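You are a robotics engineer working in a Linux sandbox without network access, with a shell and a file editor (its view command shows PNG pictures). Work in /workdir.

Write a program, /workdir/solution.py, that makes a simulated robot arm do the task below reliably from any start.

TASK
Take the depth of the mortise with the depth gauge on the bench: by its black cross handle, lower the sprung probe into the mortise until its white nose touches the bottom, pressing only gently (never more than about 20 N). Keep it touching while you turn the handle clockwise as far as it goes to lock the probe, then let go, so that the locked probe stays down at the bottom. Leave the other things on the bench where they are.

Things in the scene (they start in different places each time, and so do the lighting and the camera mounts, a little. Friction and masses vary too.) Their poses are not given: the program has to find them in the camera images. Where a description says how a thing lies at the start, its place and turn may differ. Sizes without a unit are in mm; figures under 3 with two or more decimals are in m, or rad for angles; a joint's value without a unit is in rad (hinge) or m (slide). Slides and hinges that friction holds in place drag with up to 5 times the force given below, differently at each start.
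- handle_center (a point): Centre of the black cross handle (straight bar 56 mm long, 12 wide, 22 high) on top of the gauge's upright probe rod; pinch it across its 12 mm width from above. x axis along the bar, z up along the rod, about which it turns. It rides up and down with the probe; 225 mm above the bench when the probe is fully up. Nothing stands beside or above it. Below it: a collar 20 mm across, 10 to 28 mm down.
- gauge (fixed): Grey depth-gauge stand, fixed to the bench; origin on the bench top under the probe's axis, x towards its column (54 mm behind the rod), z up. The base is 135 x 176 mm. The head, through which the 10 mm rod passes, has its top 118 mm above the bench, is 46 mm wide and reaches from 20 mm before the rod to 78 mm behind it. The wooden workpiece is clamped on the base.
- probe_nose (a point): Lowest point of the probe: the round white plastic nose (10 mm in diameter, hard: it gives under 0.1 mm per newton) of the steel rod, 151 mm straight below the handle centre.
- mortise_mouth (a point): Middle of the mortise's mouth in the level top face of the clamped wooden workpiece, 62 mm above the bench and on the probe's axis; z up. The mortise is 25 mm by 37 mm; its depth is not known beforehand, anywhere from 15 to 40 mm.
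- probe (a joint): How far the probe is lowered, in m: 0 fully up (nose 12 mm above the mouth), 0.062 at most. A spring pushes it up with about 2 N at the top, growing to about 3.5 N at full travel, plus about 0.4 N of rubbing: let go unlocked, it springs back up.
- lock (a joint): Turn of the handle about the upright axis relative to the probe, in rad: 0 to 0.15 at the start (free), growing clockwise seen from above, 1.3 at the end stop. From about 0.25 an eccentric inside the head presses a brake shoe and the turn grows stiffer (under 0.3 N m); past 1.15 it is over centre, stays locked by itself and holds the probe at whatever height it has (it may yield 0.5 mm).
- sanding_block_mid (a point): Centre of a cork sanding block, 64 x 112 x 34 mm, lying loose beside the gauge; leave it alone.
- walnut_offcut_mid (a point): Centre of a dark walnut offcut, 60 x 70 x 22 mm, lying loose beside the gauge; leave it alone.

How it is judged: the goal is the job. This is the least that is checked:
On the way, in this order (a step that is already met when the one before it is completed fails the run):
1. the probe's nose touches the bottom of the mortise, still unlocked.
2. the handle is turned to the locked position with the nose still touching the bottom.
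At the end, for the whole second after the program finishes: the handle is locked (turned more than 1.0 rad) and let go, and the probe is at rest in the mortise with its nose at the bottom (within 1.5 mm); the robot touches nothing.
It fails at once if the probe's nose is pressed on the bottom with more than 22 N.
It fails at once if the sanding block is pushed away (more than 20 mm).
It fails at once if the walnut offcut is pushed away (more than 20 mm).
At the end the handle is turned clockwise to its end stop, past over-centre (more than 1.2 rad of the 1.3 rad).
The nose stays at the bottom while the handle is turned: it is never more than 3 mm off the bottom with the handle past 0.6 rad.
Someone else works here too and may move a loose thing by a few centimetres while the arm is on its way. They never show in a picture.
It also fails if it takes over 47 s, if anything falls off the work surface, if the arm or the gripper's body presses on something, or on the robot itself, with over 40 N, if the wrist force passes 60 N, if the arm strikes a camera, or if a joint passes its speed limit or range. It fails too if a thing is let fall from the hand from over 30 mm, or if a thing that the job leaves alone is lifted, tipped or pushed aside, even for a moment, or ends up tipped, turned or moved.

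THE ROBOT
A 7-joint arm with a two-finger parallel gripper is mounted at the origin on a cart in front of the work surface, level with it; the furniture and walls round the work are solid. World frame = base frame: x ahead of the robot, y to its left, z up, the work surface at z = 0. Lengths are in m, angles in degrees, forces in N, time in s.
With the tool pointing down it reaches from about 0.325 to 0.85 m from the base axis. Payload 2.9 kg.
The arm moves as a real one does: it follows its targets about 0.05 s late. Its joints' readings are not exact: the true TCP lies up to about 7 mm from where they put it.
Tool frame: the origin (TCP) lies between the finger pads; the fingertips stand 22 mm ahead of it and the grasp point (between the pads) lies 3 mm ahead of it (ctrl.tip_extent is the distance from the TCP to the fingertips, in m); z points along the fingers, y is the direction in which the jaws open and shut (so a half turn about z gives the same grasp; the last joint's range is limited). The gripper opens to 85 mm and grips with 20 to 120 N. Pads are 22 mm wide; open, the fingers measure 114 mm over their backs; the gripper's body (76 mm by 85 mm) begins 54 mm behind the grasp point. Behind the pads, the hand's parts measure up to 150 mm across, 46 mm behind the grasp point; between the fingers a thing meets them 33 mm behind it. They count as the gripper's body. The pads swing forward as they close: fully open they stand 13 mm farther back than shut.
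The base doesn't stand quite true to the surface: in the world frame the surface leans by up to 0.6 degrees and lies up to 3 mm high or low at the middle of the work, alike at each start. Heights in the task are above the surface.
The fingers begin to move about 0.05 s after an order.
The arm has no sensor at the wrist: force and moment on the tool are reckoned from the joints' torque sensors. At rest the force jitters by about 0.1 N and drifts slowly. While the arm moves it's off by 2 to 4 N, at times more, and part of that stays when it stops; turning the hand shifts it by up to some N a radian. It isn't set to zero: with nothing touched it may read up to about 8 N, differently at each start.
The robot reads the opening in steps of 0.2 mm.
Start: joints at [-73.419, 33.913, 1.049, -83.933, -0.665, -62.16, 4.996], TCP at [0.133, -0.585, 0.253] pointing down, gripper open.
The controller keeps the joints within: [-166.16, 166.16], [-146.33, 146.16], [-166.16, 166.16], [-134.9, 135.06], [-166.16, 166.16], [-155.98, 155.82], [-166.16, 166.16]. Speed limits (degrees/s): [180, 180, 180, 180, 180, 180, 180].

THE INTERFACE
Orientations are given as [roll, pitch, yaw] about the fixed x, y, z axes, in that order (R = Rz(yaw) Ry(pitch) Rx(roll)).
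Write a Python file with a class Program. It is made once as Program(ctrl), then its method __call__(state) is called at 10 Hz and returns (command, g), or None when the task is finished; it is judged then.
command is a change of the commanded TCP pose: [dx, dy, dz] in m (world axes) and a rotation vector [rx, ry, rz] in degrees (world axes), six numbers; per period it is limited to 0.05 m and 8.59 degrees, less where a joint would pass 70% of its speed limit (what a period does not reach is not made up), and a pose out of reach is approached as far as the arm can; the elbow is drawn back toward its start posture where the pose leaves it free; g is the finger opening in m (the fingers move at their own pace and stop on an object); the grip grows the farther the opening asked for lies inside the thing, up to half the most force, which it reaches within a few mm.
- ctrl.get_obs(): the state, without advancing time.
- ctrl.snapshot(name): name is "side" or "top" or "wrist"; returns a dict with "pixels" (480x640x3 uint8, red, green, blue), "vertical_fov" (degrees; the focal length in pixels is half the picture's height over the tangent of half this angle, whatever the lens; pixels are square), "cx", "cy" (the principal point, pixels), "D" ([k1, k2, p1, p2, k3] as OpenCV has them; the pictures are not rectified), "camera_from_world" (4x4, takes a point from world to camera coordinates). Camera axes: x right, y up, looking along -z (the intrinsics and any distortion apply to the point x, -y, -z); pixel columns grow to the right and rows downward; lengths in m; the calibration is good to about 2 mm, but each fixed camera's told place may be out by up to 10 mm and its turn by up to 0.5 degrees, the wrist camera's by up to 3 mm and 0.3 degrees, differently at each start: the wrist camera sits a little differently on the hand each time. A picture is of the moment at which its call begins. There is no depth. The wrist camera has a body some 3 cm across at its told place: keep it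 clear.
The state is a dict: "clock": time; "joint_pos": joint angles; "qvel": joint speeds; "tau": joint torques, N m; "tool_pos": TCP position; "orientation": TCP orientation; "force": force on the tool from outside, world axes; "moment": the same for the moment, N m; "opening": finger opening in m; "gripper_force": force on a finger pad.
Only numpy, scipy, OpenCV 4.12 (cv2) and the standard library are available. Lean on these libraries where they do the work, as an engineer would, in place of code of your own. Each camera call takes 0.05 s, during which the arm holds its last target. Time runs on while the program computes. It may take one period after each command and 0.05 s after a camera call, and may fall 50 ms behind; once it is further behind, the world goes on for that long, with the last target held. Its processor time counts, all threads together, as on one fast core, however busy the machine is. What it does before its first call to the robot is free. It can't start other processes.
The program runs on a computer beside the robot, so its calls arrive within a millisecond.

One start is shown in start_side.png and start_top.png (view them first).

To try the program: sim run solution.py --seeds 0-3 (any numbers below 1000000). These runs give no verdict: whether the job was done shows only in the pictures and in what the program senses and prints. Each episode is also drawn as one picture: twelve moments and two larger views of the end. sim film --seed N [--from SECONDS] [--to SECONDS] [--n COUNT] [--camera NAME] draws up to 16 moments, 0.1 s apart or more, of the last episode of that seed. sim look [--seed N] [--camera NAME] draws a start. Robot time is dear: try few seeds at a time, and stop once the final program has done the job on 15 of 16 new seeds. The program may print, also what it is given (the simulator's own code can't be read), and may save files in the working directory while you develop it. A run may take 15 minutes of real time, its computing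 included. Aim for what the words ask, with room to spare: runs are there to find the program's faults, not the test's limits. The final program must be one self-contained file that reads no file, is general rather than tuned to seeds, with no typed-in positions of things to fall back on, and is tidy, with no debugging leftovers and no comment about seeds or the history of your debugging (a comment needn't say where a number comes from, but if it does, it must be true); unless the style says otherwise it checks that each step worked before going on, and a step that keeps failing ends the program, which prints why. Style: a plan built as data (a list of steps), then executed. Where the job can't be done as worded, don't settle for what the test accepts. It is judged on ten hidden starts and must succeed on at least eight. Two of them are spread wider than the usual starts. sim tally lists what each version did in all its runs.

View /workdir/start_side.png

View /workdir/start_top.png

```bash
cd /workdir; ls -la; sim --help; sim run --help; sim look --help; nproc
```

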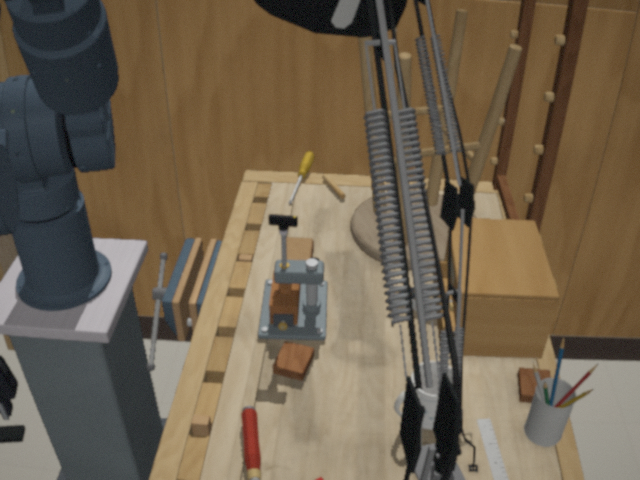

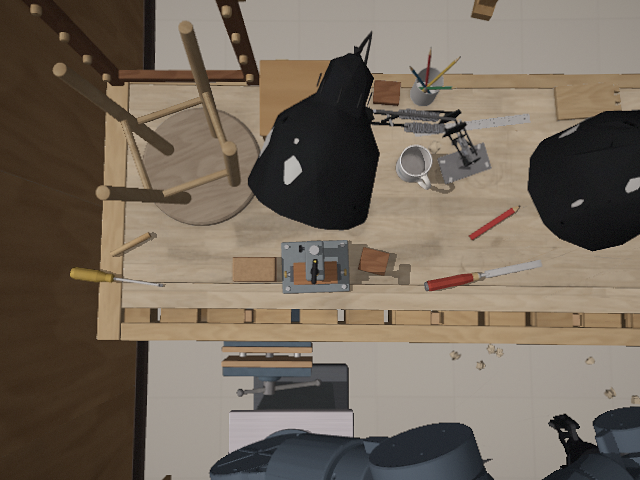

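```text
total 856
drwxr-xr-x  3 agent agent   4096 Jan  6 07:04 .
drwxr-xr-x 23 root  root    4096 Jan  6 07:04 ..
drwxr-xr-x  2 agent agent   4096 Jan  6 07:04 pics
-rw-r--r--  1 agent agent 456723 Jan  1  1970 start_side.png
-rw-r--r--  1 agent agent 404015 Jan  1  1970 start_top.png
usage: sim [-h] {run,look,film,tally} ...

positional arguments:
  {run,look,film,tally}

options:
  -h, --help            show this help message and exit
usage: sim run [-h] [--seeds SEEDS] [--film] program

positional arguments:
  program

options:
  -h, --help     show this help message and exit
  --seeds SEEDS
  --film
usage: sim look [-h] [--seed SEED] [--camera CAMERA]

options:
  -h, --help       show this help message and exit
  --seed SEED
  --camera CAMERA
4
```

```bash
cd /workdir; for s in 1 2 3; do sim look --seed $s; done; sim look --seed 1 --camera wrist; ls pics
```

```text
picture: /workdir/pics/look_1.png
picture: /workdir/pics/look_2.png
picture: /workdir/pics/look_3.png
picture: /workdir/pics/look_4.png
look_1.png
look_2.png
look_3.png
look_4.png
```

View /workdir/pics/look_1.png

View /workdir/pics/look_2.png

View /workdir/pics/look_3.png

View /workdir/pics/look_4.png

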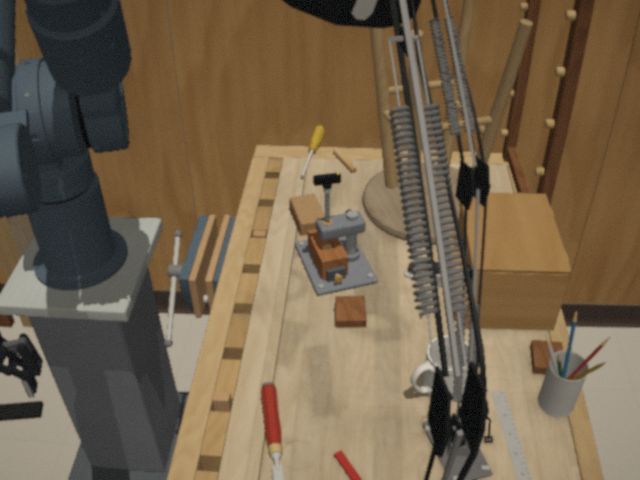

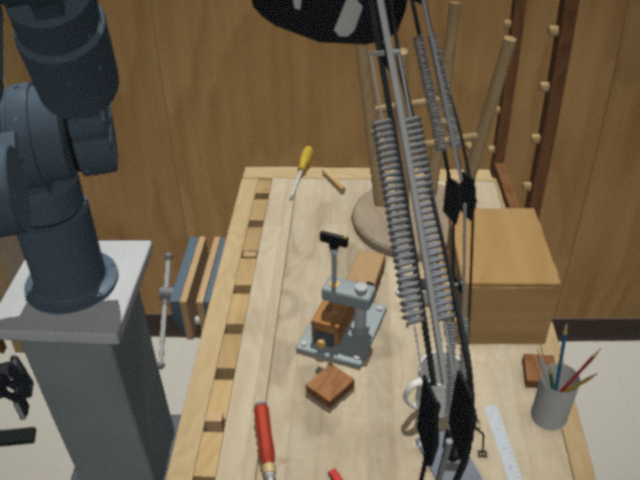

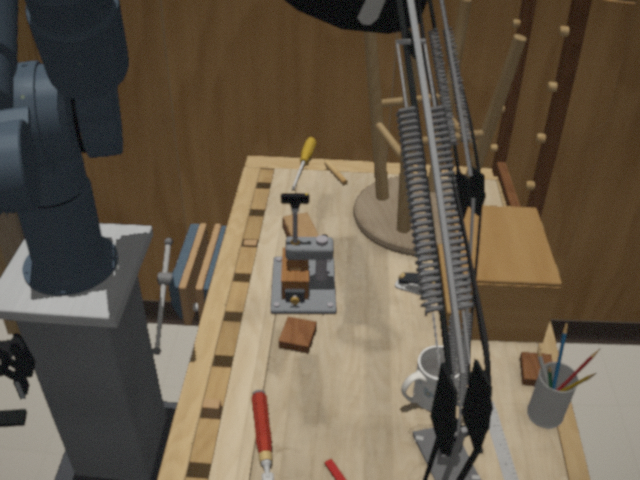

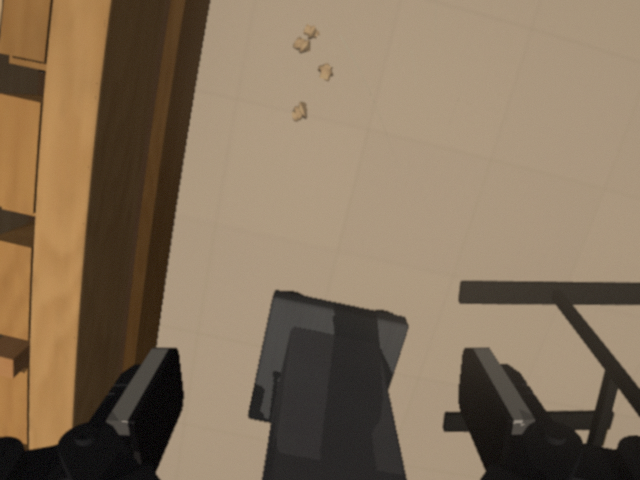

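```bash
cd /workdir; mkdir -p d; cat > p0.py <<'E'
import numpy as np, pickle, time, os
class Program:
    def __init__(s, ctrl):
        s.c=ctrl
    def __call__(s, st):
        d={n:s.c.snapshot(n) for n in ("side","top","wrist")}
        d['st']=st
        np.set_printoptions(precision=4,suppress=True)
        print(st, s.c.tip_extent, [a for a in dir(s.c) if a[0]!='_'])
        for n in ("side","top","wrist"):
            print(n,{k:v for k,v in d[n].items() if k!='pixels'}, np.linalg.inv(d[n]['camera_from_world']))
        pickle.dump(d,open('/workdir/d/s_%d.pkl'%(time.time()*1000),'wb'))
        return None
E
sim run p0.py --seeds 0-1; ls d
```

```text
seed 0: ran (1.45 s)
  peaks (forces smoothed over 0.04 s; joint_speed as a share of its limit): {'wrist_N': 0.16, 'joint_speed': 0.0}
  printed:
    {'clock': 0.0, 'joint_pos': array([-73.4164,  33.9198,   1.1397, -84.3016,  -0.6024, -62.1606,
             4.9963]), 'qvel': array([-0.3445, -0.077 , -0.2596,  0.0325, -0.0663,  0.0198,  0.0251]), 'tau': array([  -1.5809, -127.774 ,   -8.1223,   24.4962,   -2.5139,    0.4156,
              0.0986]), 'tool_pos': array([ 0.1328, -0.5818,  0.2509]), 'orientation': array([-179.9279,    0.3827,  -77.1822]), 'force': array([ 1.6451,  1.8318, -2.9835]), 'moment': array([ 0.3167, -0.1334,  0.0919]), 'gripper_force': 0.0, 'opening': 0.08536} 0.022 ['PlanningError', 'get_obs', 'snapshot', 'tip_extent']
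    side {'vertical_fov': 38.63407637500902, 'cx': 321.6042254482058, 'cy': 246.3500639504913, 'D': array([-0.1831,  0.    ,  0.    ,  0.    ,  0.    ]), 'camera_from_world': array([[ 0.9992,  0.0335, -0.0203, -0.5434],
           [-0.0043,  0.6088,  0.7933, -0.0618],
           [ 0.0389, -0.7926,  0.6085, -1.4872],
           [ 0.    ,  0.    ,  0.    ,  1.    ]])} [[ 0.9992 -0.0043  0.0389  0.6006]
     [ 0.0335  0.6088 -0.7926 -1.1229]
     [-0.0203  0.7933  0.6085  0.943 ]
     [ 0.      0.      0.      1.    ]]
    top {'vertical_fov': 46.27801622144362, 'cx': 323.3008531307726, 'cy': 239.40321567366558, 'D': array([0.0545, 0.    , 0.    , 0.    , 0.    ]), 'camera_from_world': array([[-0.0002, -1.    , -0.0034, -0.0617],
           [ 0.9988, -0.0003,  0.0499, -0.5802],
           [-0.0499, -0.0033,  0.9988, -1.435 ],
           [ 0.    ,  0.    ,  0.    ,  1.    ]])} [[-0.0002  0.9988 -0.0499  0.5079]
     [-1.     -0.0003 -0.0033 -0.0667]
     [-0.0034  0.0499  0.9988  1.4619]
     [ 0.      0.      0.      1.    ]]
    wrist {'vertical_fov': 52.21240104311606, 'cx': 321.76685411099714, 'cy': 250.1517404608617, 'D': array([-0.0878,  0.    ,  0.    ,  0.    ,  0.    ]), 'camera_from_world': array([[-0.975 , -0.2222, -0.0015,  0.0019],
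           [ 0.2108, -0.9228, -0.3225, -0.5221],
           [ 0.0703, -0.3147,  0.9466, -0.5693],
           [ 0.    ,  0.    ,  0.    ,  1.    ]])} [[-0.975   0.2108  0.0703  0.1519]
     [-0.2222 -0.9228 -0.3147 -0.6606]
     [-0.0015 -0.3225  0.9466  0.3705]
     [ 0.      0.      0.      1.    ]]
seed 1: ran (1.45 s)
  peaks (forces smoothed over 0.04 s; joint_speed as a share of its limit): {'wrist_N': 0.16, 'joint_speed': 0.0}
  printed:
    {'clock': 0.0, 'joint_pos': array([-73.4163,  33.9199,   1.1396, -84.3017,  -0.6024, -62.1604,
             4.9962]), 'qvel': array([-0.3379, -0.0601, -0.1728,  0.0718, -0.0606, -0.0147,  0.0381]), 'tau': array([   0.1228, -126.3126,   -6.8384,   22.1313,   -1.5811,   -0.5481,
              0.0098]), 'tool_pos': array([ 0.1328, -0.5818,  0.2509]), 'orientation': array([-179.9279,    0.3826,  -77.1821]), 'force': array([-0.0947, -2.6946, -0.7949]), 'moment': array([-0.0017, -0.0063,  0.0076]), 'gripper_force': 0.0, 'opening': 0.08536} 0.022 ['PlanningError', 'get_obs', 'snapshot', 'tip_extent']
    side {'vertical_fov': 38.63407637500902, 'cx': 321.6042254482058, 'cy': 246.3500639504913, 'D': array([-0.1831,  0.    ,  0.    ,  0.    ,  0.    ]), 'camera_from_world': array([[ 0.9985,  0.0546, -0.0095, -0.5471],
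           [-0.0273,  0.6337,  0.7731, -0.0218],
           [ 0.0482, -0.7717,  0.6342, -1.5059],
           [ 0.    ,  0.    ,  0.    ,  1.    ]])} [[ 0.9985 -0.0273  0.0482  0.6183]
     [ 0.0546  0.6337 -0.7717 -1.1184]
     [-0.0095  0.7731  0.6342  0.9667]
     [ 0.      0.      0.      1.    ]]
    top {'vertical_fov': 46.27801622144362, 'cx': 323.3008531307726, 'cy': 239.40321567366558, 'D': array([0.0545, 0.    , 0.    , 0.    , 0.    ]), 'camera_from_world': array([[-0.0192, -0.9998, -0.0011, -0.0646],
           [ 0.9995, -0.0192,  0.0256, -0.5413],
           [-0.0257, -0.0006,  0.9997, -1.4409],
           [ 0.    ,  0.    ,  0.    ,  1.    ]])} [[-0.0192  0.9995 -0.0257  0.5028]
     [-0.9998 -0.0192 -0.0006 -0.0758]
     [-0.0011  0.0256  0.9997  1.4542]
     [ 0.      0.      0.      1.    ]]
    wrist {'vertical_fov': 52.21240104311606, 'cx': 321.76685411099714, 'cy': 250.1517404608617, 'D': array([-0.0878,  0.    ,  0.    ,  0.    ,  0.    ]), 'camera_from_world': array([[-0.975 , -0.2222, -0.0015,  0.0019],
           [ 0.2108, -0.9228, -0.3225, -0.5221],
           [ 0.0703, -0.3147,  0.9466, -0.5693],
           [ 0.    ,  0.    ,  0.    ,  1.    ]])} [[-0.975   0.2108  0.0703  0.1519]
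     [-0.2222 -0.9228 -0.3147 -0.6606]
     [-0.0015 -0.3225  0.9466  0.3705]
     [ 0.      0.      0.      1.    ]]
2 run
s_1799219148686.pkl
s_1799219149515.pkl
```

```bash
cd /workdir; sed -i '/print(/d; /for n in ("side","top","wrist"):$/d' p0.py; sim run p0.py --seeds 2-11 | tail -1; cat > m.py <<'E'
import pickle,glob,cv2,numpy as np
fs=sorted(glob.glob('d/s_*.pkl'))
for n,(r0,r1,c0,c1) in (('top',(170,330,210,420)),('side',(140,380,230,440))):
    ims=[pickle.load(open(f,'rb'))[n]['pixels'][r0:r1,c0:c1,::-1] for f in fs]
    cv2.imwrite(f'm_{n}.png',cv2.resize(np.vstack([np.hstack(ims[i:i+4]) for i in range(0,12,4)]),None,fx=1.8,fy=1.8,interpolation=cv2.INTER_CUBIC))
E
python3 m.py
```

View /workdir/m_top.png

View /workdir/m_side.png

```text
10 run
```

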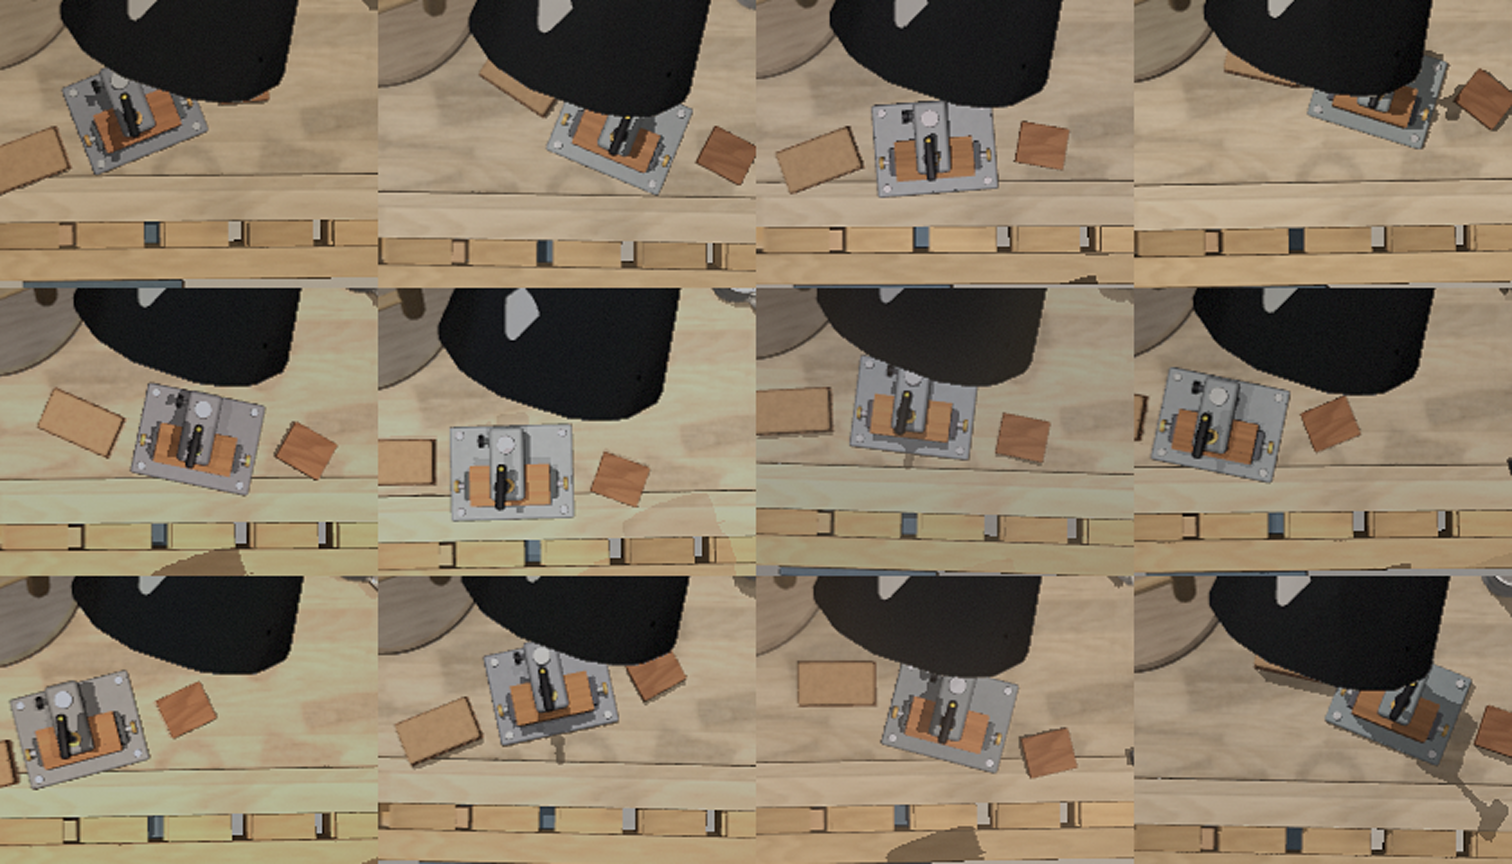

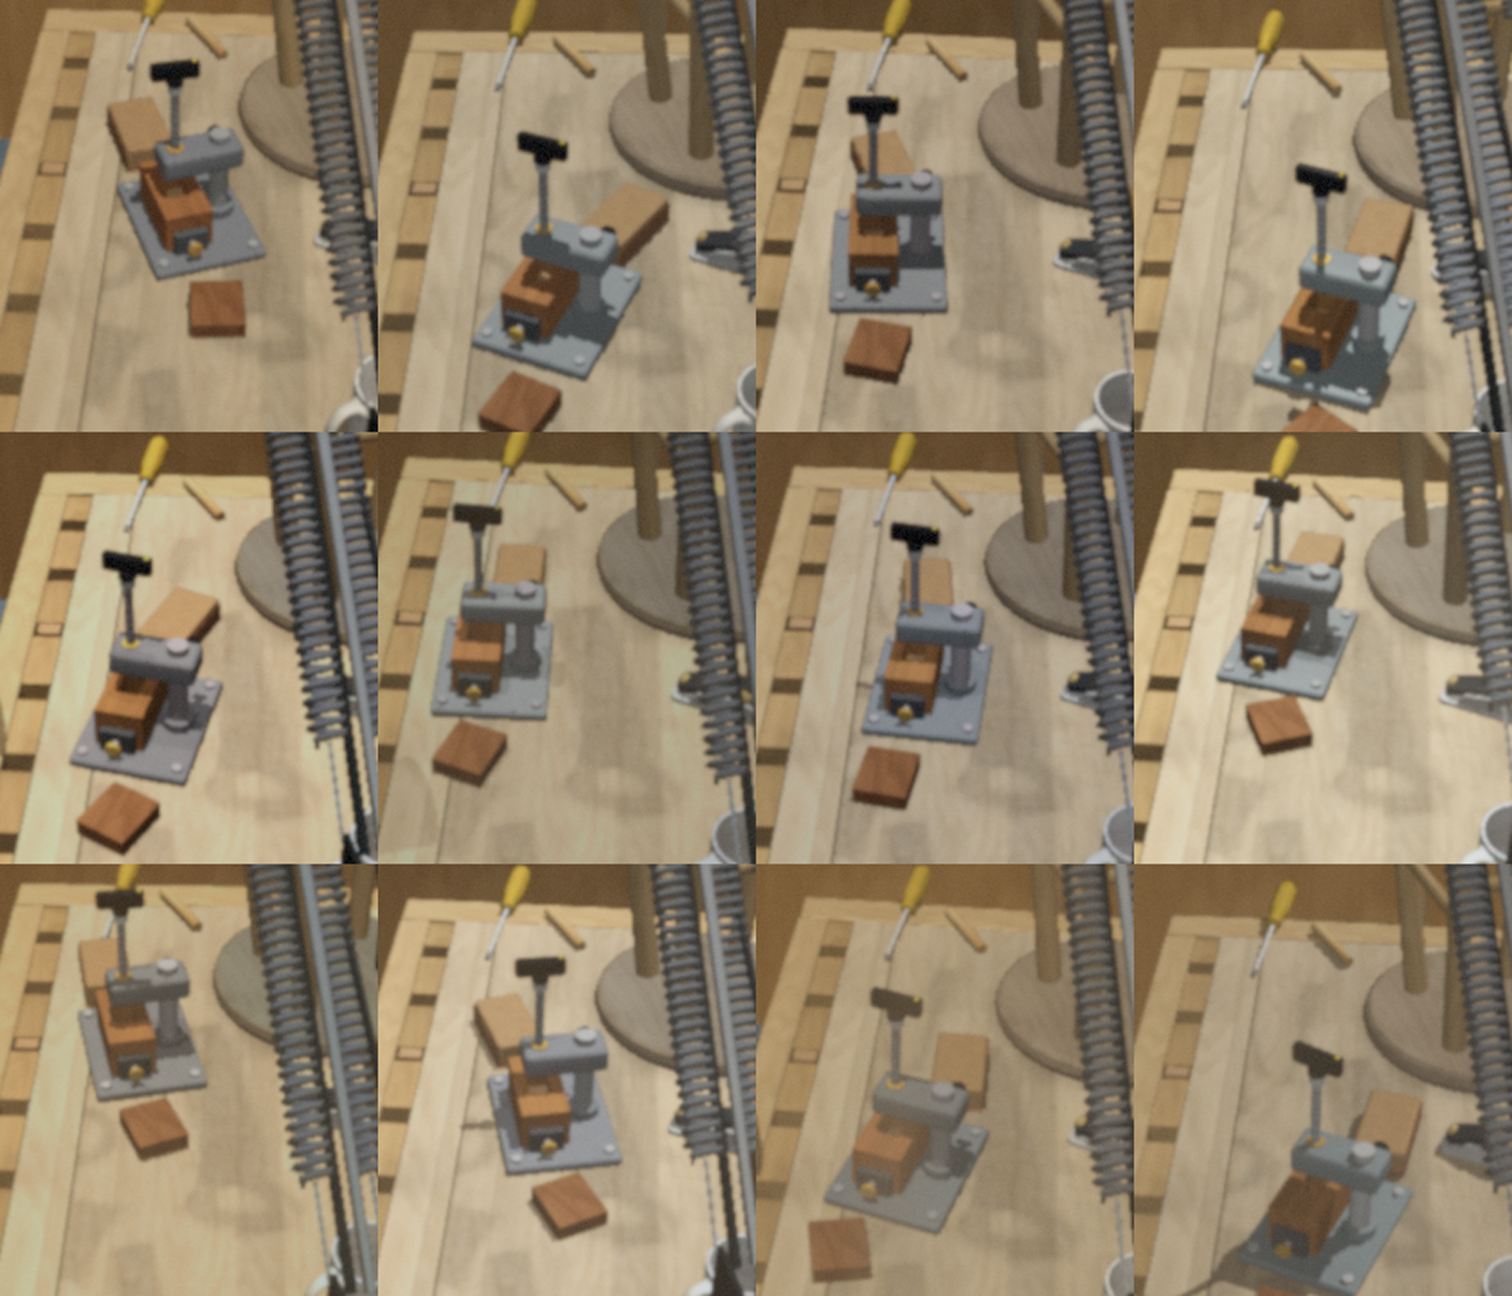

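```bash
cd /workdir; cat > vis.py <<'E'
import cv2
import numpy as np
from scipy.spatial.transform import Rotation as Rot

BAR = np.array([0.056, 0.012, 0.022])
HANDLE_Z = 0.225
REACH = (0.325, 0.85)


class View:
    """One picture with its calibration."""

    def __init__(self, shot):
        self.rgb = np.asarray(shot["pixels"])
        f = self.rgb.shape[0] / 2 / np.tan(np.radians(shot["vertical_fov"]) / 2)
        self.K = np.array([[f, 0, shot["cx"]], [0, f, shot["cy"]], [0, 0, 1.0]])
        self.D = np.asarray(shot["D"], float)
        T = np.diag([1.0, -1, -1, 1]) @ np.asarray(shot["camera_from_world"])
        self.R, self.t = T[:3, :3], T[:3, 3]
        self.origin = -self.R.T @ self.t
        self.value = self.rgb.max(axis=2)

    def project(self, points):
        cam = np.reshape(points, (-1, 3)) @ self.R.T + self.t
        return cv2.projectPoints(cam, np.zeros(3), np.zeros(3), self.K, self.D)[0][:, 0]

    def on_plane(self, pixels, z):
        uv = cv2.undistortPoints(np.reshape(pixels, (-1, 1, 2)).astype(float), self.K, self.D)[:, 0]
        rays = np.c_[uv, np.ones(len(uv))] @ self.R
        return self.origin + rays * ((z - self.origin[2]) / rays[:, 2:])

def bar_corners(centre, yaw):
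    signs = np.array([[i, j, k] for i in (-1, 1) for j in (-1, 1) for k in (-1, 1)])
    return centre + Rot.from_euler("z", yaw).apply(signs * BAR / 2)

def dark_bars(view):
    """Dark blobs of the handle's outline, if at the handle's height: (score, centre)."""
    found = []
    value = cv2.GaussianBlur(view.value, (0, 0), 0.8)
    for level in range(20, 150, 8):
        n, labels, stats, mids = cv2.connectedComponentsWithStats((value < level).astype(np.uint8))
        for i in 1+np.flatnonzero((stats[1:,4]>60)&(stats[1:,4]<900)):
            centre = view.on_plane(mids[i], HANDLE_Z)[0]
            if not REACH[0] < np.hypot(*centre[:2]) < REACH[1] or centre[0]<0: continue
            u,v=np.round(mids[i]).astype(int); r=28
            if not (r<=u<640-r and r<=v<480-r): continue
            patch=value[v-r:v+r,u-r:u+r].astype(np.float32)
            blob=labels[v-r:v+r,u-r:u+r]==i
            best=(0,0)
            for yaw in np.radians(np.arange(-90,90,15)):
                m=np.zeros((2*r,2*r),np.uint8)
                cv2.fillConvexPoly(m,cv2.convexHull(np.round((view.project(bar_corners(centre,yaw))-[u-r,v-r])*16).astype(np.int32)),1,shift=4)
                iou=(blob&(m>0)).sum()/(stats[i,4]+m.sum()-(blob&(m>0)).sum())
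                if iou>best[0]: best=(iou,yaw,m)
            if best[0]<0.5: continue
            m=best[2]
            ring=(cv2.dilate(m,np.ones((9,9)))>0)&(cv2.dilate(m,np.ones((5,5)))==0)
            ins=np.median(patch[m>0]); out=np.percentile(patch[ring],20)
            found.append((best[0]*(1-ins/out),best[0],level,centre,best[1]))
    found.sort(key=lambda f:-f[0])
    keep=[]
    for f in found:
        if all(np.linalg.norm(f[3]-k[3])>0.02 for k in keep): keep.append(f)
    return keep
E
cat > t1.py <<'E'
from vis import *
import glob,pickle,time
for f in sorted(glob.glob('d/s_*.pkl')):
    d=pickle.load(open(f,'rb'))
    for n in ('side','top'):
        t=time.time(); k=dark_bars(View(d[n]))
        print(n,'%.2f'%(time.time()-t),[(round(float(a),2),round(float(b),2),l,c[:2].round(3).tolist(),round(np.degrees(y))) for a,b,l,c,y in k[:3]])
E
python3 t1.py
```

```text
side 0.11 [(0.48, 0.69, 108, [0.561, -0.013], 15), (0.28, 0.65, 92, [0.35, -0.352], -90), (0.09, 0.6, 92, [0.55, -0.246], -75)]
top 0.15 [(0.33, 0.66, 60, [0.545, 0.015], 15), (0.27, 0.72, 68, [0.724, 0.132], 0), (0.18, 0.6, 108, [0.758, -0.287], 45)]
side 0.11 [(0.54, 0.7, 100, [0.551, -0.116], -45), (0.22, 0.61, 84, [0.34, -0.354], -90), (0.12, 0.58, 76, [0.767, 0.046], -90)]
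top 0.13 [(0.24, 0.78, 84, [0.738, 0.119], 0), (0.21, 0.52, 108, [0.417, 0.191], 0), (0.19, 0.5, 132, [0.414, -0.016], 0)]
side 0.11 [(0.43, 0.6, 76, [0.517, -0.052], -30), (0.19, 0.62, 52, [0.35, -0.361], -90), (0.02, 0.59, 84, [0.466, 0.625], -90)]
top 0.15 [(0.48, 0.79, 116, [0.511, -0.043], 0), (0.29, 0.74, 68, [0.73, 0.113], 15), (0.24, 0.55, 108, [0.771, -0.312], 45)]
side 0.11 [(0.48, 0.68, 100, [0.6, -0.127], -45), (0.26, 0.66, 76, [0.355, -0.349], -90), (0.1, 0.53, 148, [0.603, -0.493], 15)]
top 0.19 [(0.39, 0.8, 60, [0.741, 0.122], 0), (0.31, 0.52, 76, [0.414, -0.018], 0), (0.21, 0.55, 116, [0.416, 0.189], 0)]
side 0.12 [(0.48, 0.62, 84, [0.51, -0.065], -45), (0.25, 0.65, 60, [0.347, -0.352], -90), (0.16, 0.52, 132, [0.596, -0.167], 75)]
top 0.15 [(0.35, 0.62, 92, [0.763, -0.303], 45), (0.3, 0.71, 92, [0.345, -0.039], -90), (0.26, 0.59, 92, [0.722, -0.265], 45)]
side 0.10 [(0.4, 0.65, 100, [0.486, 0.006], -30), (0.24, 0.65, 68, [0.339, -0.349], -90), (0.03, 0.51, 132, [0.52, -0.376], 30)]
top 0.16 [(0.41, 0.7, 100, [0.485, 0.018], 0), (0.31, 0.73, 60, [0.723, 0.121], 0), (0.31, 0.59, 108, [0.717, -0.261], 45)]
side 0.12 [(0.5, 0.64, 76, [0.555, -0.011], -45), (0.26, 0.64, 76, [0.35, -0.346], -90), (0.17, 0.67, 20, [0.841, 0.017], -90)]
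top 0.13 [(0.33, 0.71, 92, [0.543, -0.017], -15), (0.24, 0.58, 108, [0.769, -0.306], 60), (0.23, 0.67, 60, [0.731, 0.118], 15)]
side 0.10 [(0.31, 0.64, 92, [0.514, 0.069], -45), (0.17, 0.61, 52, [0.343, -0.372], -90), (0.01, 0.57, 92, [0.444, 0.675], -90)]
top 0.18 [(0.51, 0.8, 92, [0.522, 0.068], -15), (0.32, 0.56, 116, [0.77, -0.3], 45), (0.32, 0.68, 52, [0.732, 0.121], 0)]
side 0.08 [(0.31, 0.66, 116, [0.524, 0.072], 30), (0.22, 0.67, 76, [0.351, -0.358], -90), (0.06, 0.61, 100, [0.56, -0.117], 30)]
top 0.16 [(0.4, 0.69, 100, [0.521, 0.087], 0), (0.32, 0.86, 60, [0.733, 0.114], 0), (0.29, 0.59, 116, [0.724, -0.27], 45)]
side 0.09 [(0.38, 0.63, 108, [0.557, -0.021], 30), (0.21, 0.66, 76, [0.344, -0.361], -90), (0.02, 0.57, 60, [0.368, -0.597], -75)]
top 0.16 [(0.34, 0.69, 76, [0.571, -0.014], 15), (0.28, 0.58, 84, [0.776, -0.3], 45), (0.19, 0.51, 116, [0.415, -0.016], 0)]
side 0.07 [(0.3, 0.72, 124, [0.521, -0.067], -30), (0.05, 0.6, 100, [0.387, -0.277], -90), (0.01, 0.5, 108, [0.583, -0.276], -45)]
top 0.11 [(0.24, 0.62, 116, [0.763, -0.302], 30), (0.23, 0.72, 148, [0.356, -0.386], -90), (0.22, 0.71, 100, [0.346, -0.025], -90)]
side 0.09 [(0.4, 0.76, 116, [0.578, -0.151], -45), (0.15, 0.63, 76, [0.346, -0.361], -90), (0.15, 0.53, 84, [0.311, -0.369], -60)]
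top 0.14 [(0.23, 0.69, 68, [0.72, 0.12], 0), (0.21, 0.59, 108, [0.756, -0.297], 60), (0.15, 0.5, 124, [0.397, 0.288], 15)]
```

```bash
cd /workdir; cat > p1.py <<'E'
exec(open('/workdir/vis.py').read())
import pickle,time
np.set_printoptions(precision=4,suppress=True,linewidth=200)
def down(y): return Rot.from_euler('xyz',[np.pi,0,y])
class Program:
    def __init__(s, ctrl):
        s.c=ctrl; s.g=0.085; s.gen=s.run(); s.log=[]; s.shots=[]
    def __call__(s, st):
        s.st=st; s.log.append(st)
        c=next(s.gen,None)
        if c is None:
            pickle.dump((s.log,s.shots),open('/workdir/d/e_%d.pkl'%(time.time()*1000),'wb')); return None
        return c,s.g
    def to(s,p,R):
        c=np.r_[p-s.p,np.degrees((R*s.R.inv()).as_rotvec())]; s.p=p; s.R=R; return c
    def move(s,p,R,T):
        p0,R0=s.p,s.R; rv=(R*R0.inv()).as_rotvec(); n=int(T*10)
        for i in range(1,n+1):
            a=(1-np.cos(np.pi*i/n))/2
            yield s.to(p0+a*(np.array(p)-p0),Rot.from_rotvec(a*rv)*R0)
    def wait(s,n):
        for i in range(n): yield np.zeros(6)
    def snap(s):
        yield from s.wait(4)
        s.shots.append((s.st,{n:s.c.snapshot(n) for n in ('wrist','side','top')}))
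        st=s.st; print(round(st['clock'],2),'cmd',s.p,'pos',st['tool_pos'],st['orientation'],'F',st['force'],st['moment'],'q',st['joint_pos'].round(1))
    def run(s):
        s.p=s.st['tool_pos']; s.R=Rot.from_euler('xyz',s.st['orientation'],degrees=True)
        h=dark_bars(View(s.c.snapshot('side')))[0][3]; print(h)
        yield from s.move([0.33,-0.33,0.32],down(-0.7),2)
        yield from s.move([0.43,h[1],0.32],down(0),2)
        yield from s.snap()
        yield from s.move([h[0],h[1],0.29],down(0),1.5)
        yield from s.snap()
        s.g=0.04
        yield from s.move([h[0],h[1],0.29],down(-1.3),2)
        yield from s.snap()
        s.g=0.012
        yield from s.move([h[0],h[1],0.29],down(0),2)
        yield from s.snap()
E
sim run p1.py --seeds 5; cat > m2.py <<'E'
import pickle,glob,cv2,numpy as np,sys
log,sh=pickle.load(open(sorted(glob.glob('d/e_*.pkl'))[-1],'rb'))
ims=[s[1]['wrist']['pixels'] for s in sh]+[sh[1][1]['side']['pixels'],sh[1][1]['top']['pixels']]
cv2.imwrite('m.png',np.vstack([np.hstack(ims[:3]),np.hstack(ims[3:6])])[...,::-1])
E
python3 m2.py
```

View /workdir/m.png

```text
seed 5: ran (13.19 s, 0.14 s of it while the program computed)
  peaks (forces smoothed over 0.04 s; joint_speed as a share of its limit): {'wrist_N': 1.14, 'joint_speed': 0.3}
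  printed:
    [ 0.5102 -0.0652  0.225 ]
    4.59 cmd [ 0.43   -0.0652  0.32  ] pos [ 0.4299 -0.07    0.3227] [179.6634  -0.3896   0.1028] F [-0.9462 -6.3411  0.5893] [-1.8321  0.4105  0.9017] q [  -7.4   10.7    5.4 -107.6   -1.5  -61.3   -1.5]
    6.64 cmd [ 0.5102 -0.0652  0.29  ] pos [ 0.5107 -0.0702  0.2931] [179.6304  -0.5066   0.0701] F [-1.1925 -5.5918 -0.8272] [-1.8195  0.2781  0.8052] q [ -3.4  22.2   1.4 -96.8  -1.  -60.5  -1.7]
    9.19 cmd [ 0.5102 -0.0652  0.29  ] pos [ 0.5129 -0.0671  0.291 ] [179.9612  -0.3767 -74.4696] F [ 1.7201 -1.9703  0.3561] [-0.5512 -0.4644 -0.4654] q [  6.1  27.2 -11.8 -91.6   5.7 -61.8  67.3]
    11.74 cmd [ 0.5102 -0.0652  0.29  ] pos [ 0.5067 -0.0701  0.2937] [179.796   -0.3071  -0.0534] F [-2.4511 -5.4556 -0.7034] [-1.7945  0.6593  1.0166] q [ -3.8  21.8   1.7 -97.2  -1.  -60.7  -1.7]
seed 5 drawn, picture: /workdir/pics/film_13_5.png
1 run
```

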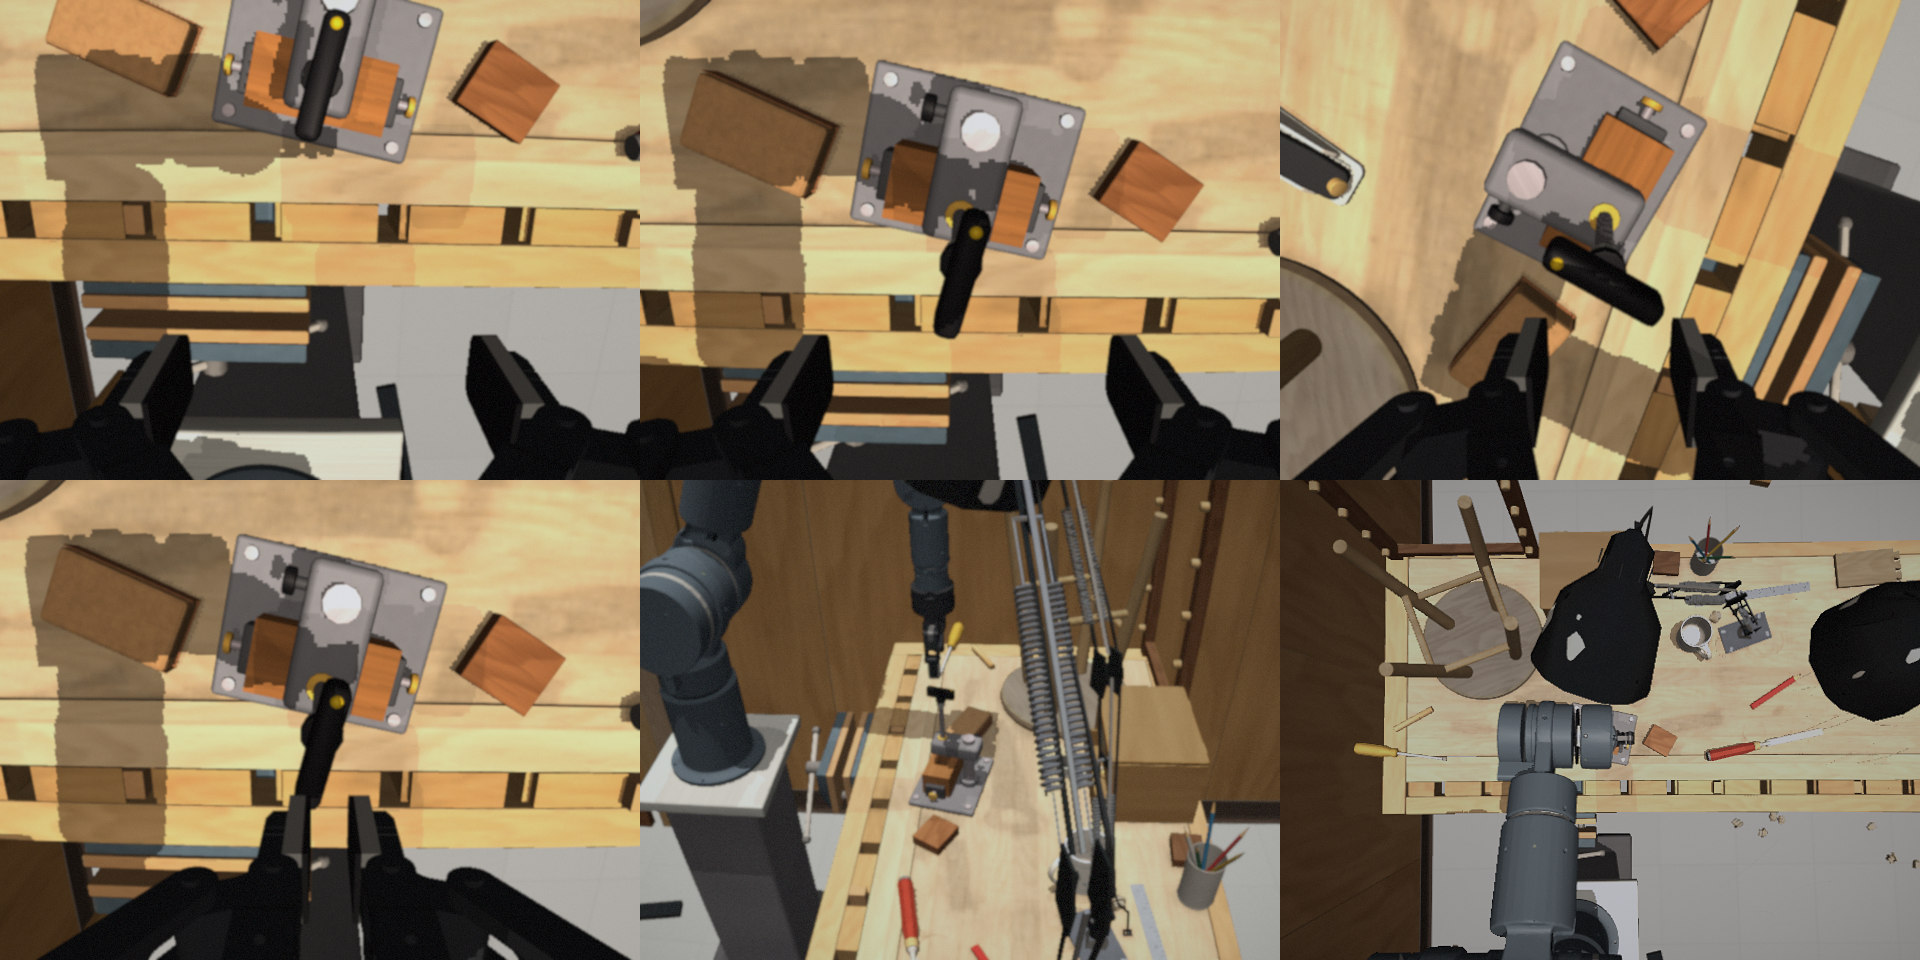

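View /workdir/pics/film_13_5.png

```bash
cd /workdir; sim film --help; cat > pl.py <<'E'
import pickle,glob,numpy as np
np.set_printoptions(precision=2,suppress=True,linewidth=220)
log,sh=pickle.load(open(sorted(glob.glob('d/e_*.pkl'))[-1],'rb'))
for s in log[36:]: print('%.2f'%s['clock'],s['tool_pos']*1000,s['orientation'][2].round(1),s['force'],s['moment'],s['tau'][6].round(3),round(s['opening'],4))
E
python3 pl.py; python3 -c "import matplotlib"
```

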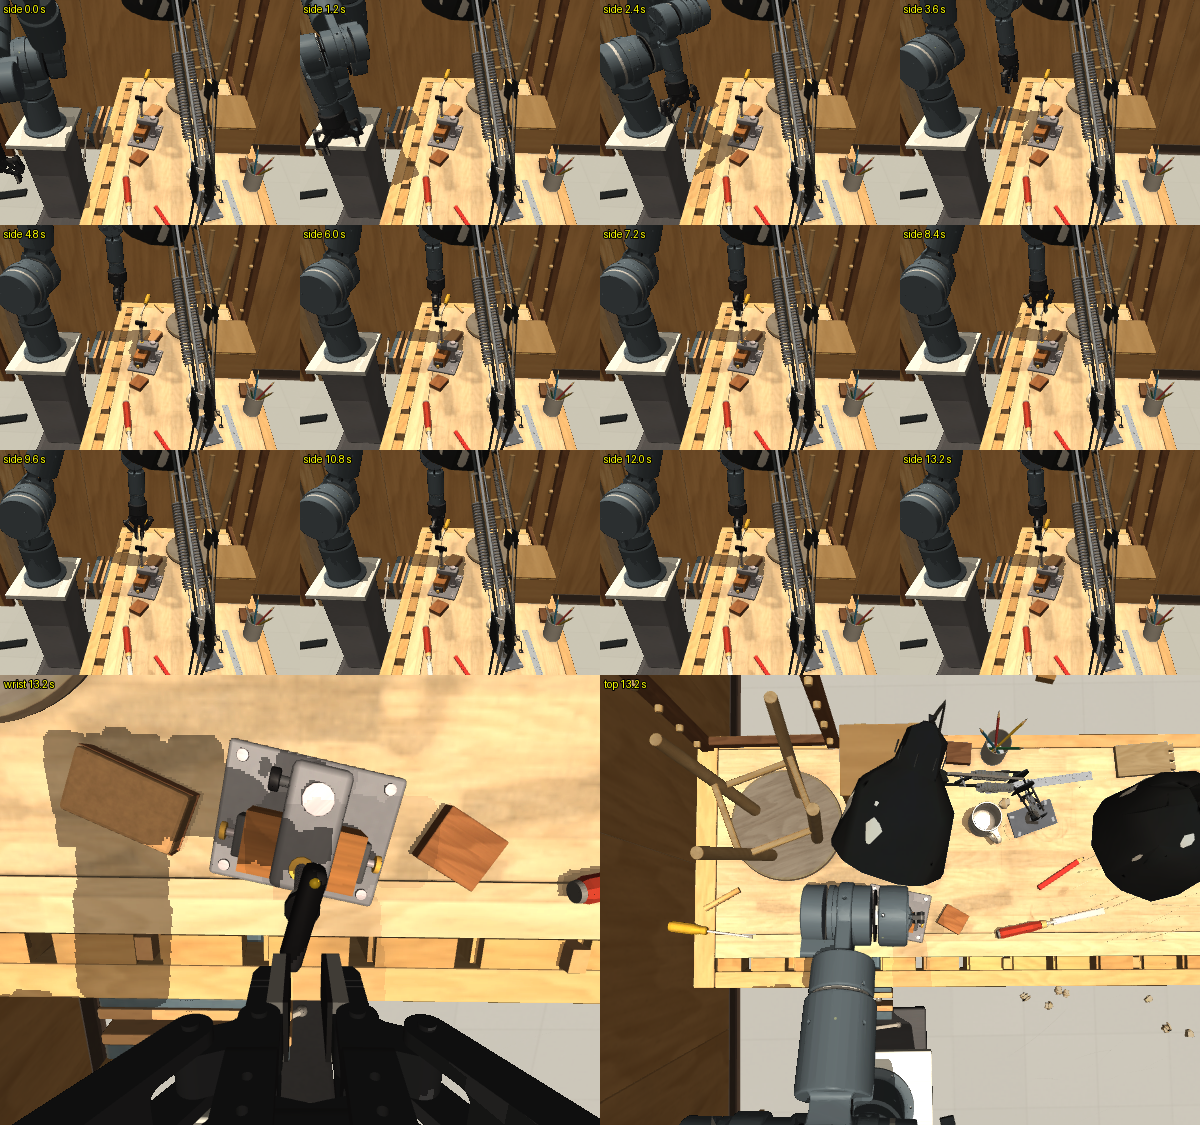

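```text
usage: sim film [-h] [--seed SEED] [--from START] [--to STOP] [--n N]
                [--camera CAMERA]

options:
  -h, --help       show this help message and exit
  --seed SEED
  --from START
  --to STOP
  --n N
  --camera CAMERA
3.79 [412.68 -99.37 323.15] -5.3 [-0.22 -6.09 -0.3 ] [-1.99  0.13  0.74] -0.072 0.085
3.89 [416.14 -87.37 323.26] -3.3 [-1.67 -4.49 -0.61] [-1.59  0.54  0.87] 0.048 0.085
3.99 [419.9  -77.89 323.98] -1.7 [-1.94 -5.44 -0.36] [-1.91  0.52  0.97] 0.149 0.085
4.09 [426.12 -70.71 324.07] -0.5 [-1.26 -5.39 -0.02] [-1.73  0.52  0.94] 0.137 0.085
4.19 [429.56 -65.71 322.89] 0.2 [-1.87 -4.91 -0.84] [-1.95  0.64  1.13] 0.326 0.085
4.29 [429.58 -67.06 322.21] 0.2 [-2.14 -6.13 -0.9 ] [-2.06  0.6   1.09] 0.282 0.085
4.39 [429.4  -69.01 322.27] 0.1 [-1.76 -5.78  0.42] [-1.68  0.58  0.92] 0.116 0.085
4.49 [429.71 -69.74 322.58] 0.1 [-1.31 -4.74  0.74] [-1.36  0.47  0.75] -0.056 0.085
4.59 [429.94 -70.05 322.75] 0.1 [-0.95 -6.34  0.59] [-1.83  0.41  0.9 ] 0.084 0.085
4.84 [430.04 -68.73 322.45] 0.0 [-1.28 -5.57 -0.17] [-1.79  0.29  0.81] -0.004 0.085
4.94 [431.68 -68.92 322.33] -0.0 [-2.36 -5.72  0.23] [-1.74  0.65  0.97] 0.17 0.085
5.04 [434.77 -68.8  320.78] -0.1 [-1.53 -4.25 -0.36] [-1.39  0.41  0.73] -0.082 0.085
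5.14 [440.04 -68.58 318.45] -0.0 [-1.54 -5.23  0.12] [-1.6   0.48  0.85] 0.071 0.085
5.24 [446.54 -68.51 315.86] -0.0 [-1.77 -6.09  0.69] [-1.76  0.57  0.95] 0.396 0.085
5.34 [453.79 -68.43 312.99] 0.0 [-1.43 -5.65 -0.97] [-1.9   0.33  0.87] 0.788 0.085
5.44 [461.83 -68.28 309.91] 0.1 [-1.88 -6.07 -1.24] [-2.07  0.43  0.99] 1.645 0.085
5.54 [470.17 -68.07 306.68] 0.0 [-1.42 -5.95 -0.61] [-1.94  0.39  0.93] 1.771 0.085
5.64 [478.48 -67.86 303.47] -0.0 [-1.96 -6.05 -0.31] [-1.92  0.57  1.02] 1.839 0.085
5.74 [486.42 -67.65 300.43] -0.1 [-1.45 -5.33  0.07] [-1.64  0.49  0.87] 1.7 0.085
5.84 [493.63 -67.5  297.7 ] -0.1 [-2.04 -5.97  0.3 ] [-1.79  0.7   1.05] 1.874 0.085
5.94 [499.82 -67.44 295.4 ] -0.1 [-1.81 -4.63 -0.88] [-1.57  0.5   0.86] 1.675 0.085
6.04 [504.79 -67.51 293.65] -0.1 [-0.63 -4.95 -0.92] [-1.63  0.19  0.71] 1.532 0.085
6.14 [508.27 -67.73 292.53] -0.1 [-1.67 -5.74 -0.57] [-1.88  0.53  0.99] 1.593 0.085
6.24 [510.08 -68.13 292.09] -0.2 [-1.56 -5.53 -0.74] [-1.81  0.46  0.92] 0.917 0.085
6.34 [510.45 -68.7  292.37] -0.2 [-1.77 -5.28 -0.49] [-1.7   0.53  0.91] -0.104 0.085
6.44 [510.44 -69.27 292.93] -0.1 [-1.88 -4.31 -0.54] [-1.42  0.55  0.81] 0.007 0.085
6.54 [510.6  -69.76 293.15] -0.0 [-1.15 -4.67 -0.38] [-1.5   0.35  0.74] -0.069 0.085
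6.64 [510.71 -70.25 293.06] 0.1 [-1.19 -5.59 -0.83] [-1.82  0.28  0.81] 0.008 0.085
6.89 [510.44 -69.02 292.54] -0.1 [-1.44 -5.74 -0.55] [-1.86  0.41  0.9 ] 1.63 0.0793
6.99 [510.82 -68.93 292.83] -1.1 [-1.75 -5.03 -1.31] [-1.8   0.44  0.88] 1.773 0.0658
7.09 [510.97 -68.9  292.55] -3.0 [-2.   -6.23 -0.54] [-2.02  0.55  0.99] 1.937 0.0512
7.19 [511.12 -68.84 292.37] -5.6 [-1.96 -5.66 -0.59] [-1.86  0.56  0.89] 1.881 0.0402
7.29 [511.42 -68.83 292.37] -9.0 [-2.41 -5.51 -1.56] [-1.99  0.62  0.92] 1.943 0.04
7.39 [511.76 -68.82 292.37] -13.2 [-1.15 -5.78 -1.41] [-1.99  0.29  0.64] 1.695 0.04
7.49 [512.17 -68.83 292.35] -17.9 [-1.   -4.13 -0.39] [-1.35  0.35  0.45] 1.537 0.04
7.59 [512.65 -68.84 292.32] -23.1 [-2.13 -5.1  -1.05] [-1.76  0.63  0.62] 1.725 0.04
7.69 [512.89 -68.83 292.3 ] -28.6 [-2.22 -5.19 -0.13] [-1.64  0.7   0.55] 1.669 0.04
7.79 [512.41 -68.77 292.22] -34.4 [-2.39 -3.31 -0.52] [-1.13  0.75  0.48] 1.598 0.04
7.89 [512.52 -68.75 292.19] -40.2 [-1.4  -3.17  0.08] [-0.95  0.46  0.24] 1.342 0.04
7.99 [512.51 -68.72 292.13] -45.9 [-0.21 -3.56 -0.9 ] [-1.27  0.13 -0.09] 1.01 0.04
8.09 [512.53 -68.69 292.08] -51.5 [-0.88 -2.06  0.31] [-0.54  0.3   0.08] 1.159 0.04
8.19 [512.54 -68.67 292.03] -56.6 [-0.65 -2.93  0.06] [-0.88  0.23 -0.08] 0.977 0.04
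8.29 [512.56 -68.65 291.98] -61.3 [-0.11 -3.   -1.13] [-1.14  0.17 -0.25] 0.784 0.04
8.39 [512.57 -68.63 291.93] -65.4 [ 1.15 -3.01 -0.83] [-1.05 -0.25 -0.52] 0.483 0.04
8.49 [512.58 -68.61 291.9 ] -68.8 [ 0.75 -1.86 -0.88] [-0.7  -0.12 -0.34] 0.624 0.04
8.59 [512.59 -68.6  291.87] -71.5 [ 0.57 -1.99 -0.5 ] [-0.73 -0.1  -0.34] 0.571 0.04
8.69 [512.44 -68.56 291.86] -73.3 [ 0.74 -2.99 -0.08] [-0.89 -0.16 -0.45] 0.422 0.04
8.79 [511.46 -68.49 291.88] -74.3 [-0.49 -2.73  0.02] [-0.82  0.16 -0.27] 0.562 0.04
8.89 [511.11 -68.42 291.86] -74.6 [-0.   -3.44  0.03] [-1.01 -0.01 -0.44] 0.386 0.04
8.99 [511.87 -66.16 291.27] -74.6 [ 0.32 -2.62 -0.17] [-0.9  -0.05 -0.42] 0.405 0.04
9.09 [512.71 -65.91 290.56] -74.4 [ 0.57 -1.91 -0.02] [-0.6  -0.18 -0.35] 0.466 0.04
9.19 [512.88 -67.13 291.  ] -74.5 [ 1.72 -1.97  0.36] [-0.55 -0.46 -0.47] 0.356 0.04
9.44 [510.68 -68.58 292.53] -74.5 [ 0.65 -2.58  0.35] [-0.71 -0.26 -0.44] -0.986 0.0341
9.54 [510.12 -68.38 292.27] -73.5 [ 0.71 -3.01 -0.4 ] [-0.96 -0.2  -0.51] -1.395 0.0192
9.64 [509.56 -68.37 292.32] -71.6 [ 0.92 -2.31 -0.08] [-0.71 -0.27 -0.43] -1.356 0.012
9.74 [509.07 -68.42 292.48] -69.0 [ 0.87 -2.41 -0.77] [-0.85 -0.15 -0.39] -1.362 0.012
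9.84 [508.52 -68.4  292.54] -65.5 [-0.1  -2.65 -0.58] [-0.93  0.07 -0.27] -1.273 0.012
9.94 [507.88 -68.38 292.58] -61.4 [ 0.69 -3.02 -0.96] [-1.09 -0.16 -0.41] -1.446 0.012
10.04 [507.22 -68.37 292.63] -56.7 [ 0.39 -2.77 -0.8 ] [-1.03 -0.08 -0.3 ] -1.363 0.012
10.14 [506.56 -68.38 292.69] -51.5 [ 0.59 -2.75 -1.51] [-1.15 -0.09 -0.27] -1.354 0.012
10.24 [505.9  -68.4  292.75] -46.0 [-0.7  -3.34 -1.32] [-1.26  0.23  0.  ] -1.097 0.012
10.34 [505.28 -68.43 292.81] -40.2 [-1.19 -3.88  0.05] [-1.22  0.35  0.17] -0.943 0.012
10.44 [505.53 -68.53 292.85] -34.4 [-1.   -2.72 -0.29] [-0.93  0.3   0.23] -0.876 0.012
10.54 [505.61 -68.59 292.91] -28.6 [-0.74 -4.49 -0.98] [-1.59  0.19  0.26] -0.847 0.012
10.64 [505.56 -68.66 292.94] -23.1 [-1.63 -4.42 -0.36] [-1.44  0.48  0.52] -0.571 0.012
10.74 [505.56 -68.72 292.97] -17.9 [-1.24 -4.64 -0.  ] [-1.43  0.38  0.53] -0.54 0.012
10.84 [505.54 -68.77 293.  ] -13.2 [-2.2  -4.23 -0.19] [-1.33  0.66  0.74] -0.298 0.012
10.94 [505.53 -68.81 293.02] -9.1 [-0.69 -5.14 -0.44] [-1.6   0.17  0.58] -0.433 0.012
11.04 [505.52 -68.85 293.03] -5.7 [-0.77 -5.37 -0.29] [-1.75  0.17  0.68] -0.29 0.012
11.14 [505.51 -68.88 293.04] -3.1 [-1.2  -5.15 -0.99] [-1.77  0.27  0.78] -0.152 0.012
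11.24 [505.73 -68.92 293.03] -1.3 [-0.7  -5.95 -0.54] [-1.9   0.12  0.76] -0.119 0.012
11.34 [507.5  -68.88 293.04] -0.3 [-0.76 -5.24 -1.5 ] [-1.86  0.1   0.75] -0.082 0.012
11.44 [508.28 -68.93 293.02] 0.0 [-1.07 -4.69 -1.04] [-1.64  0.23  0.74] -0.066 0.012
11.54 [507.95 -70.58 293.28] -0.0 [-1.08 -5.19 -0.9 ] [-1.65  0.21  0.71] -0.093 0.012
11.64 [507.3  -71.59 293.77] -0.0 [-1.63 -5.05 -0.1 ] [-1.5   0.47  0.79] -0.024 0.012
11.74 [506.74 -70.07 293.74] -0.1 [-2.45 -5.46 -0.7 ] [-1.79  0.66  1.02] 0.205 0.012
Traceback (most recent call last):
  File "<string>", line 1, in <module>
    import matplotlib
ModuleNotFoundError: No module named 'matplotlib'
```

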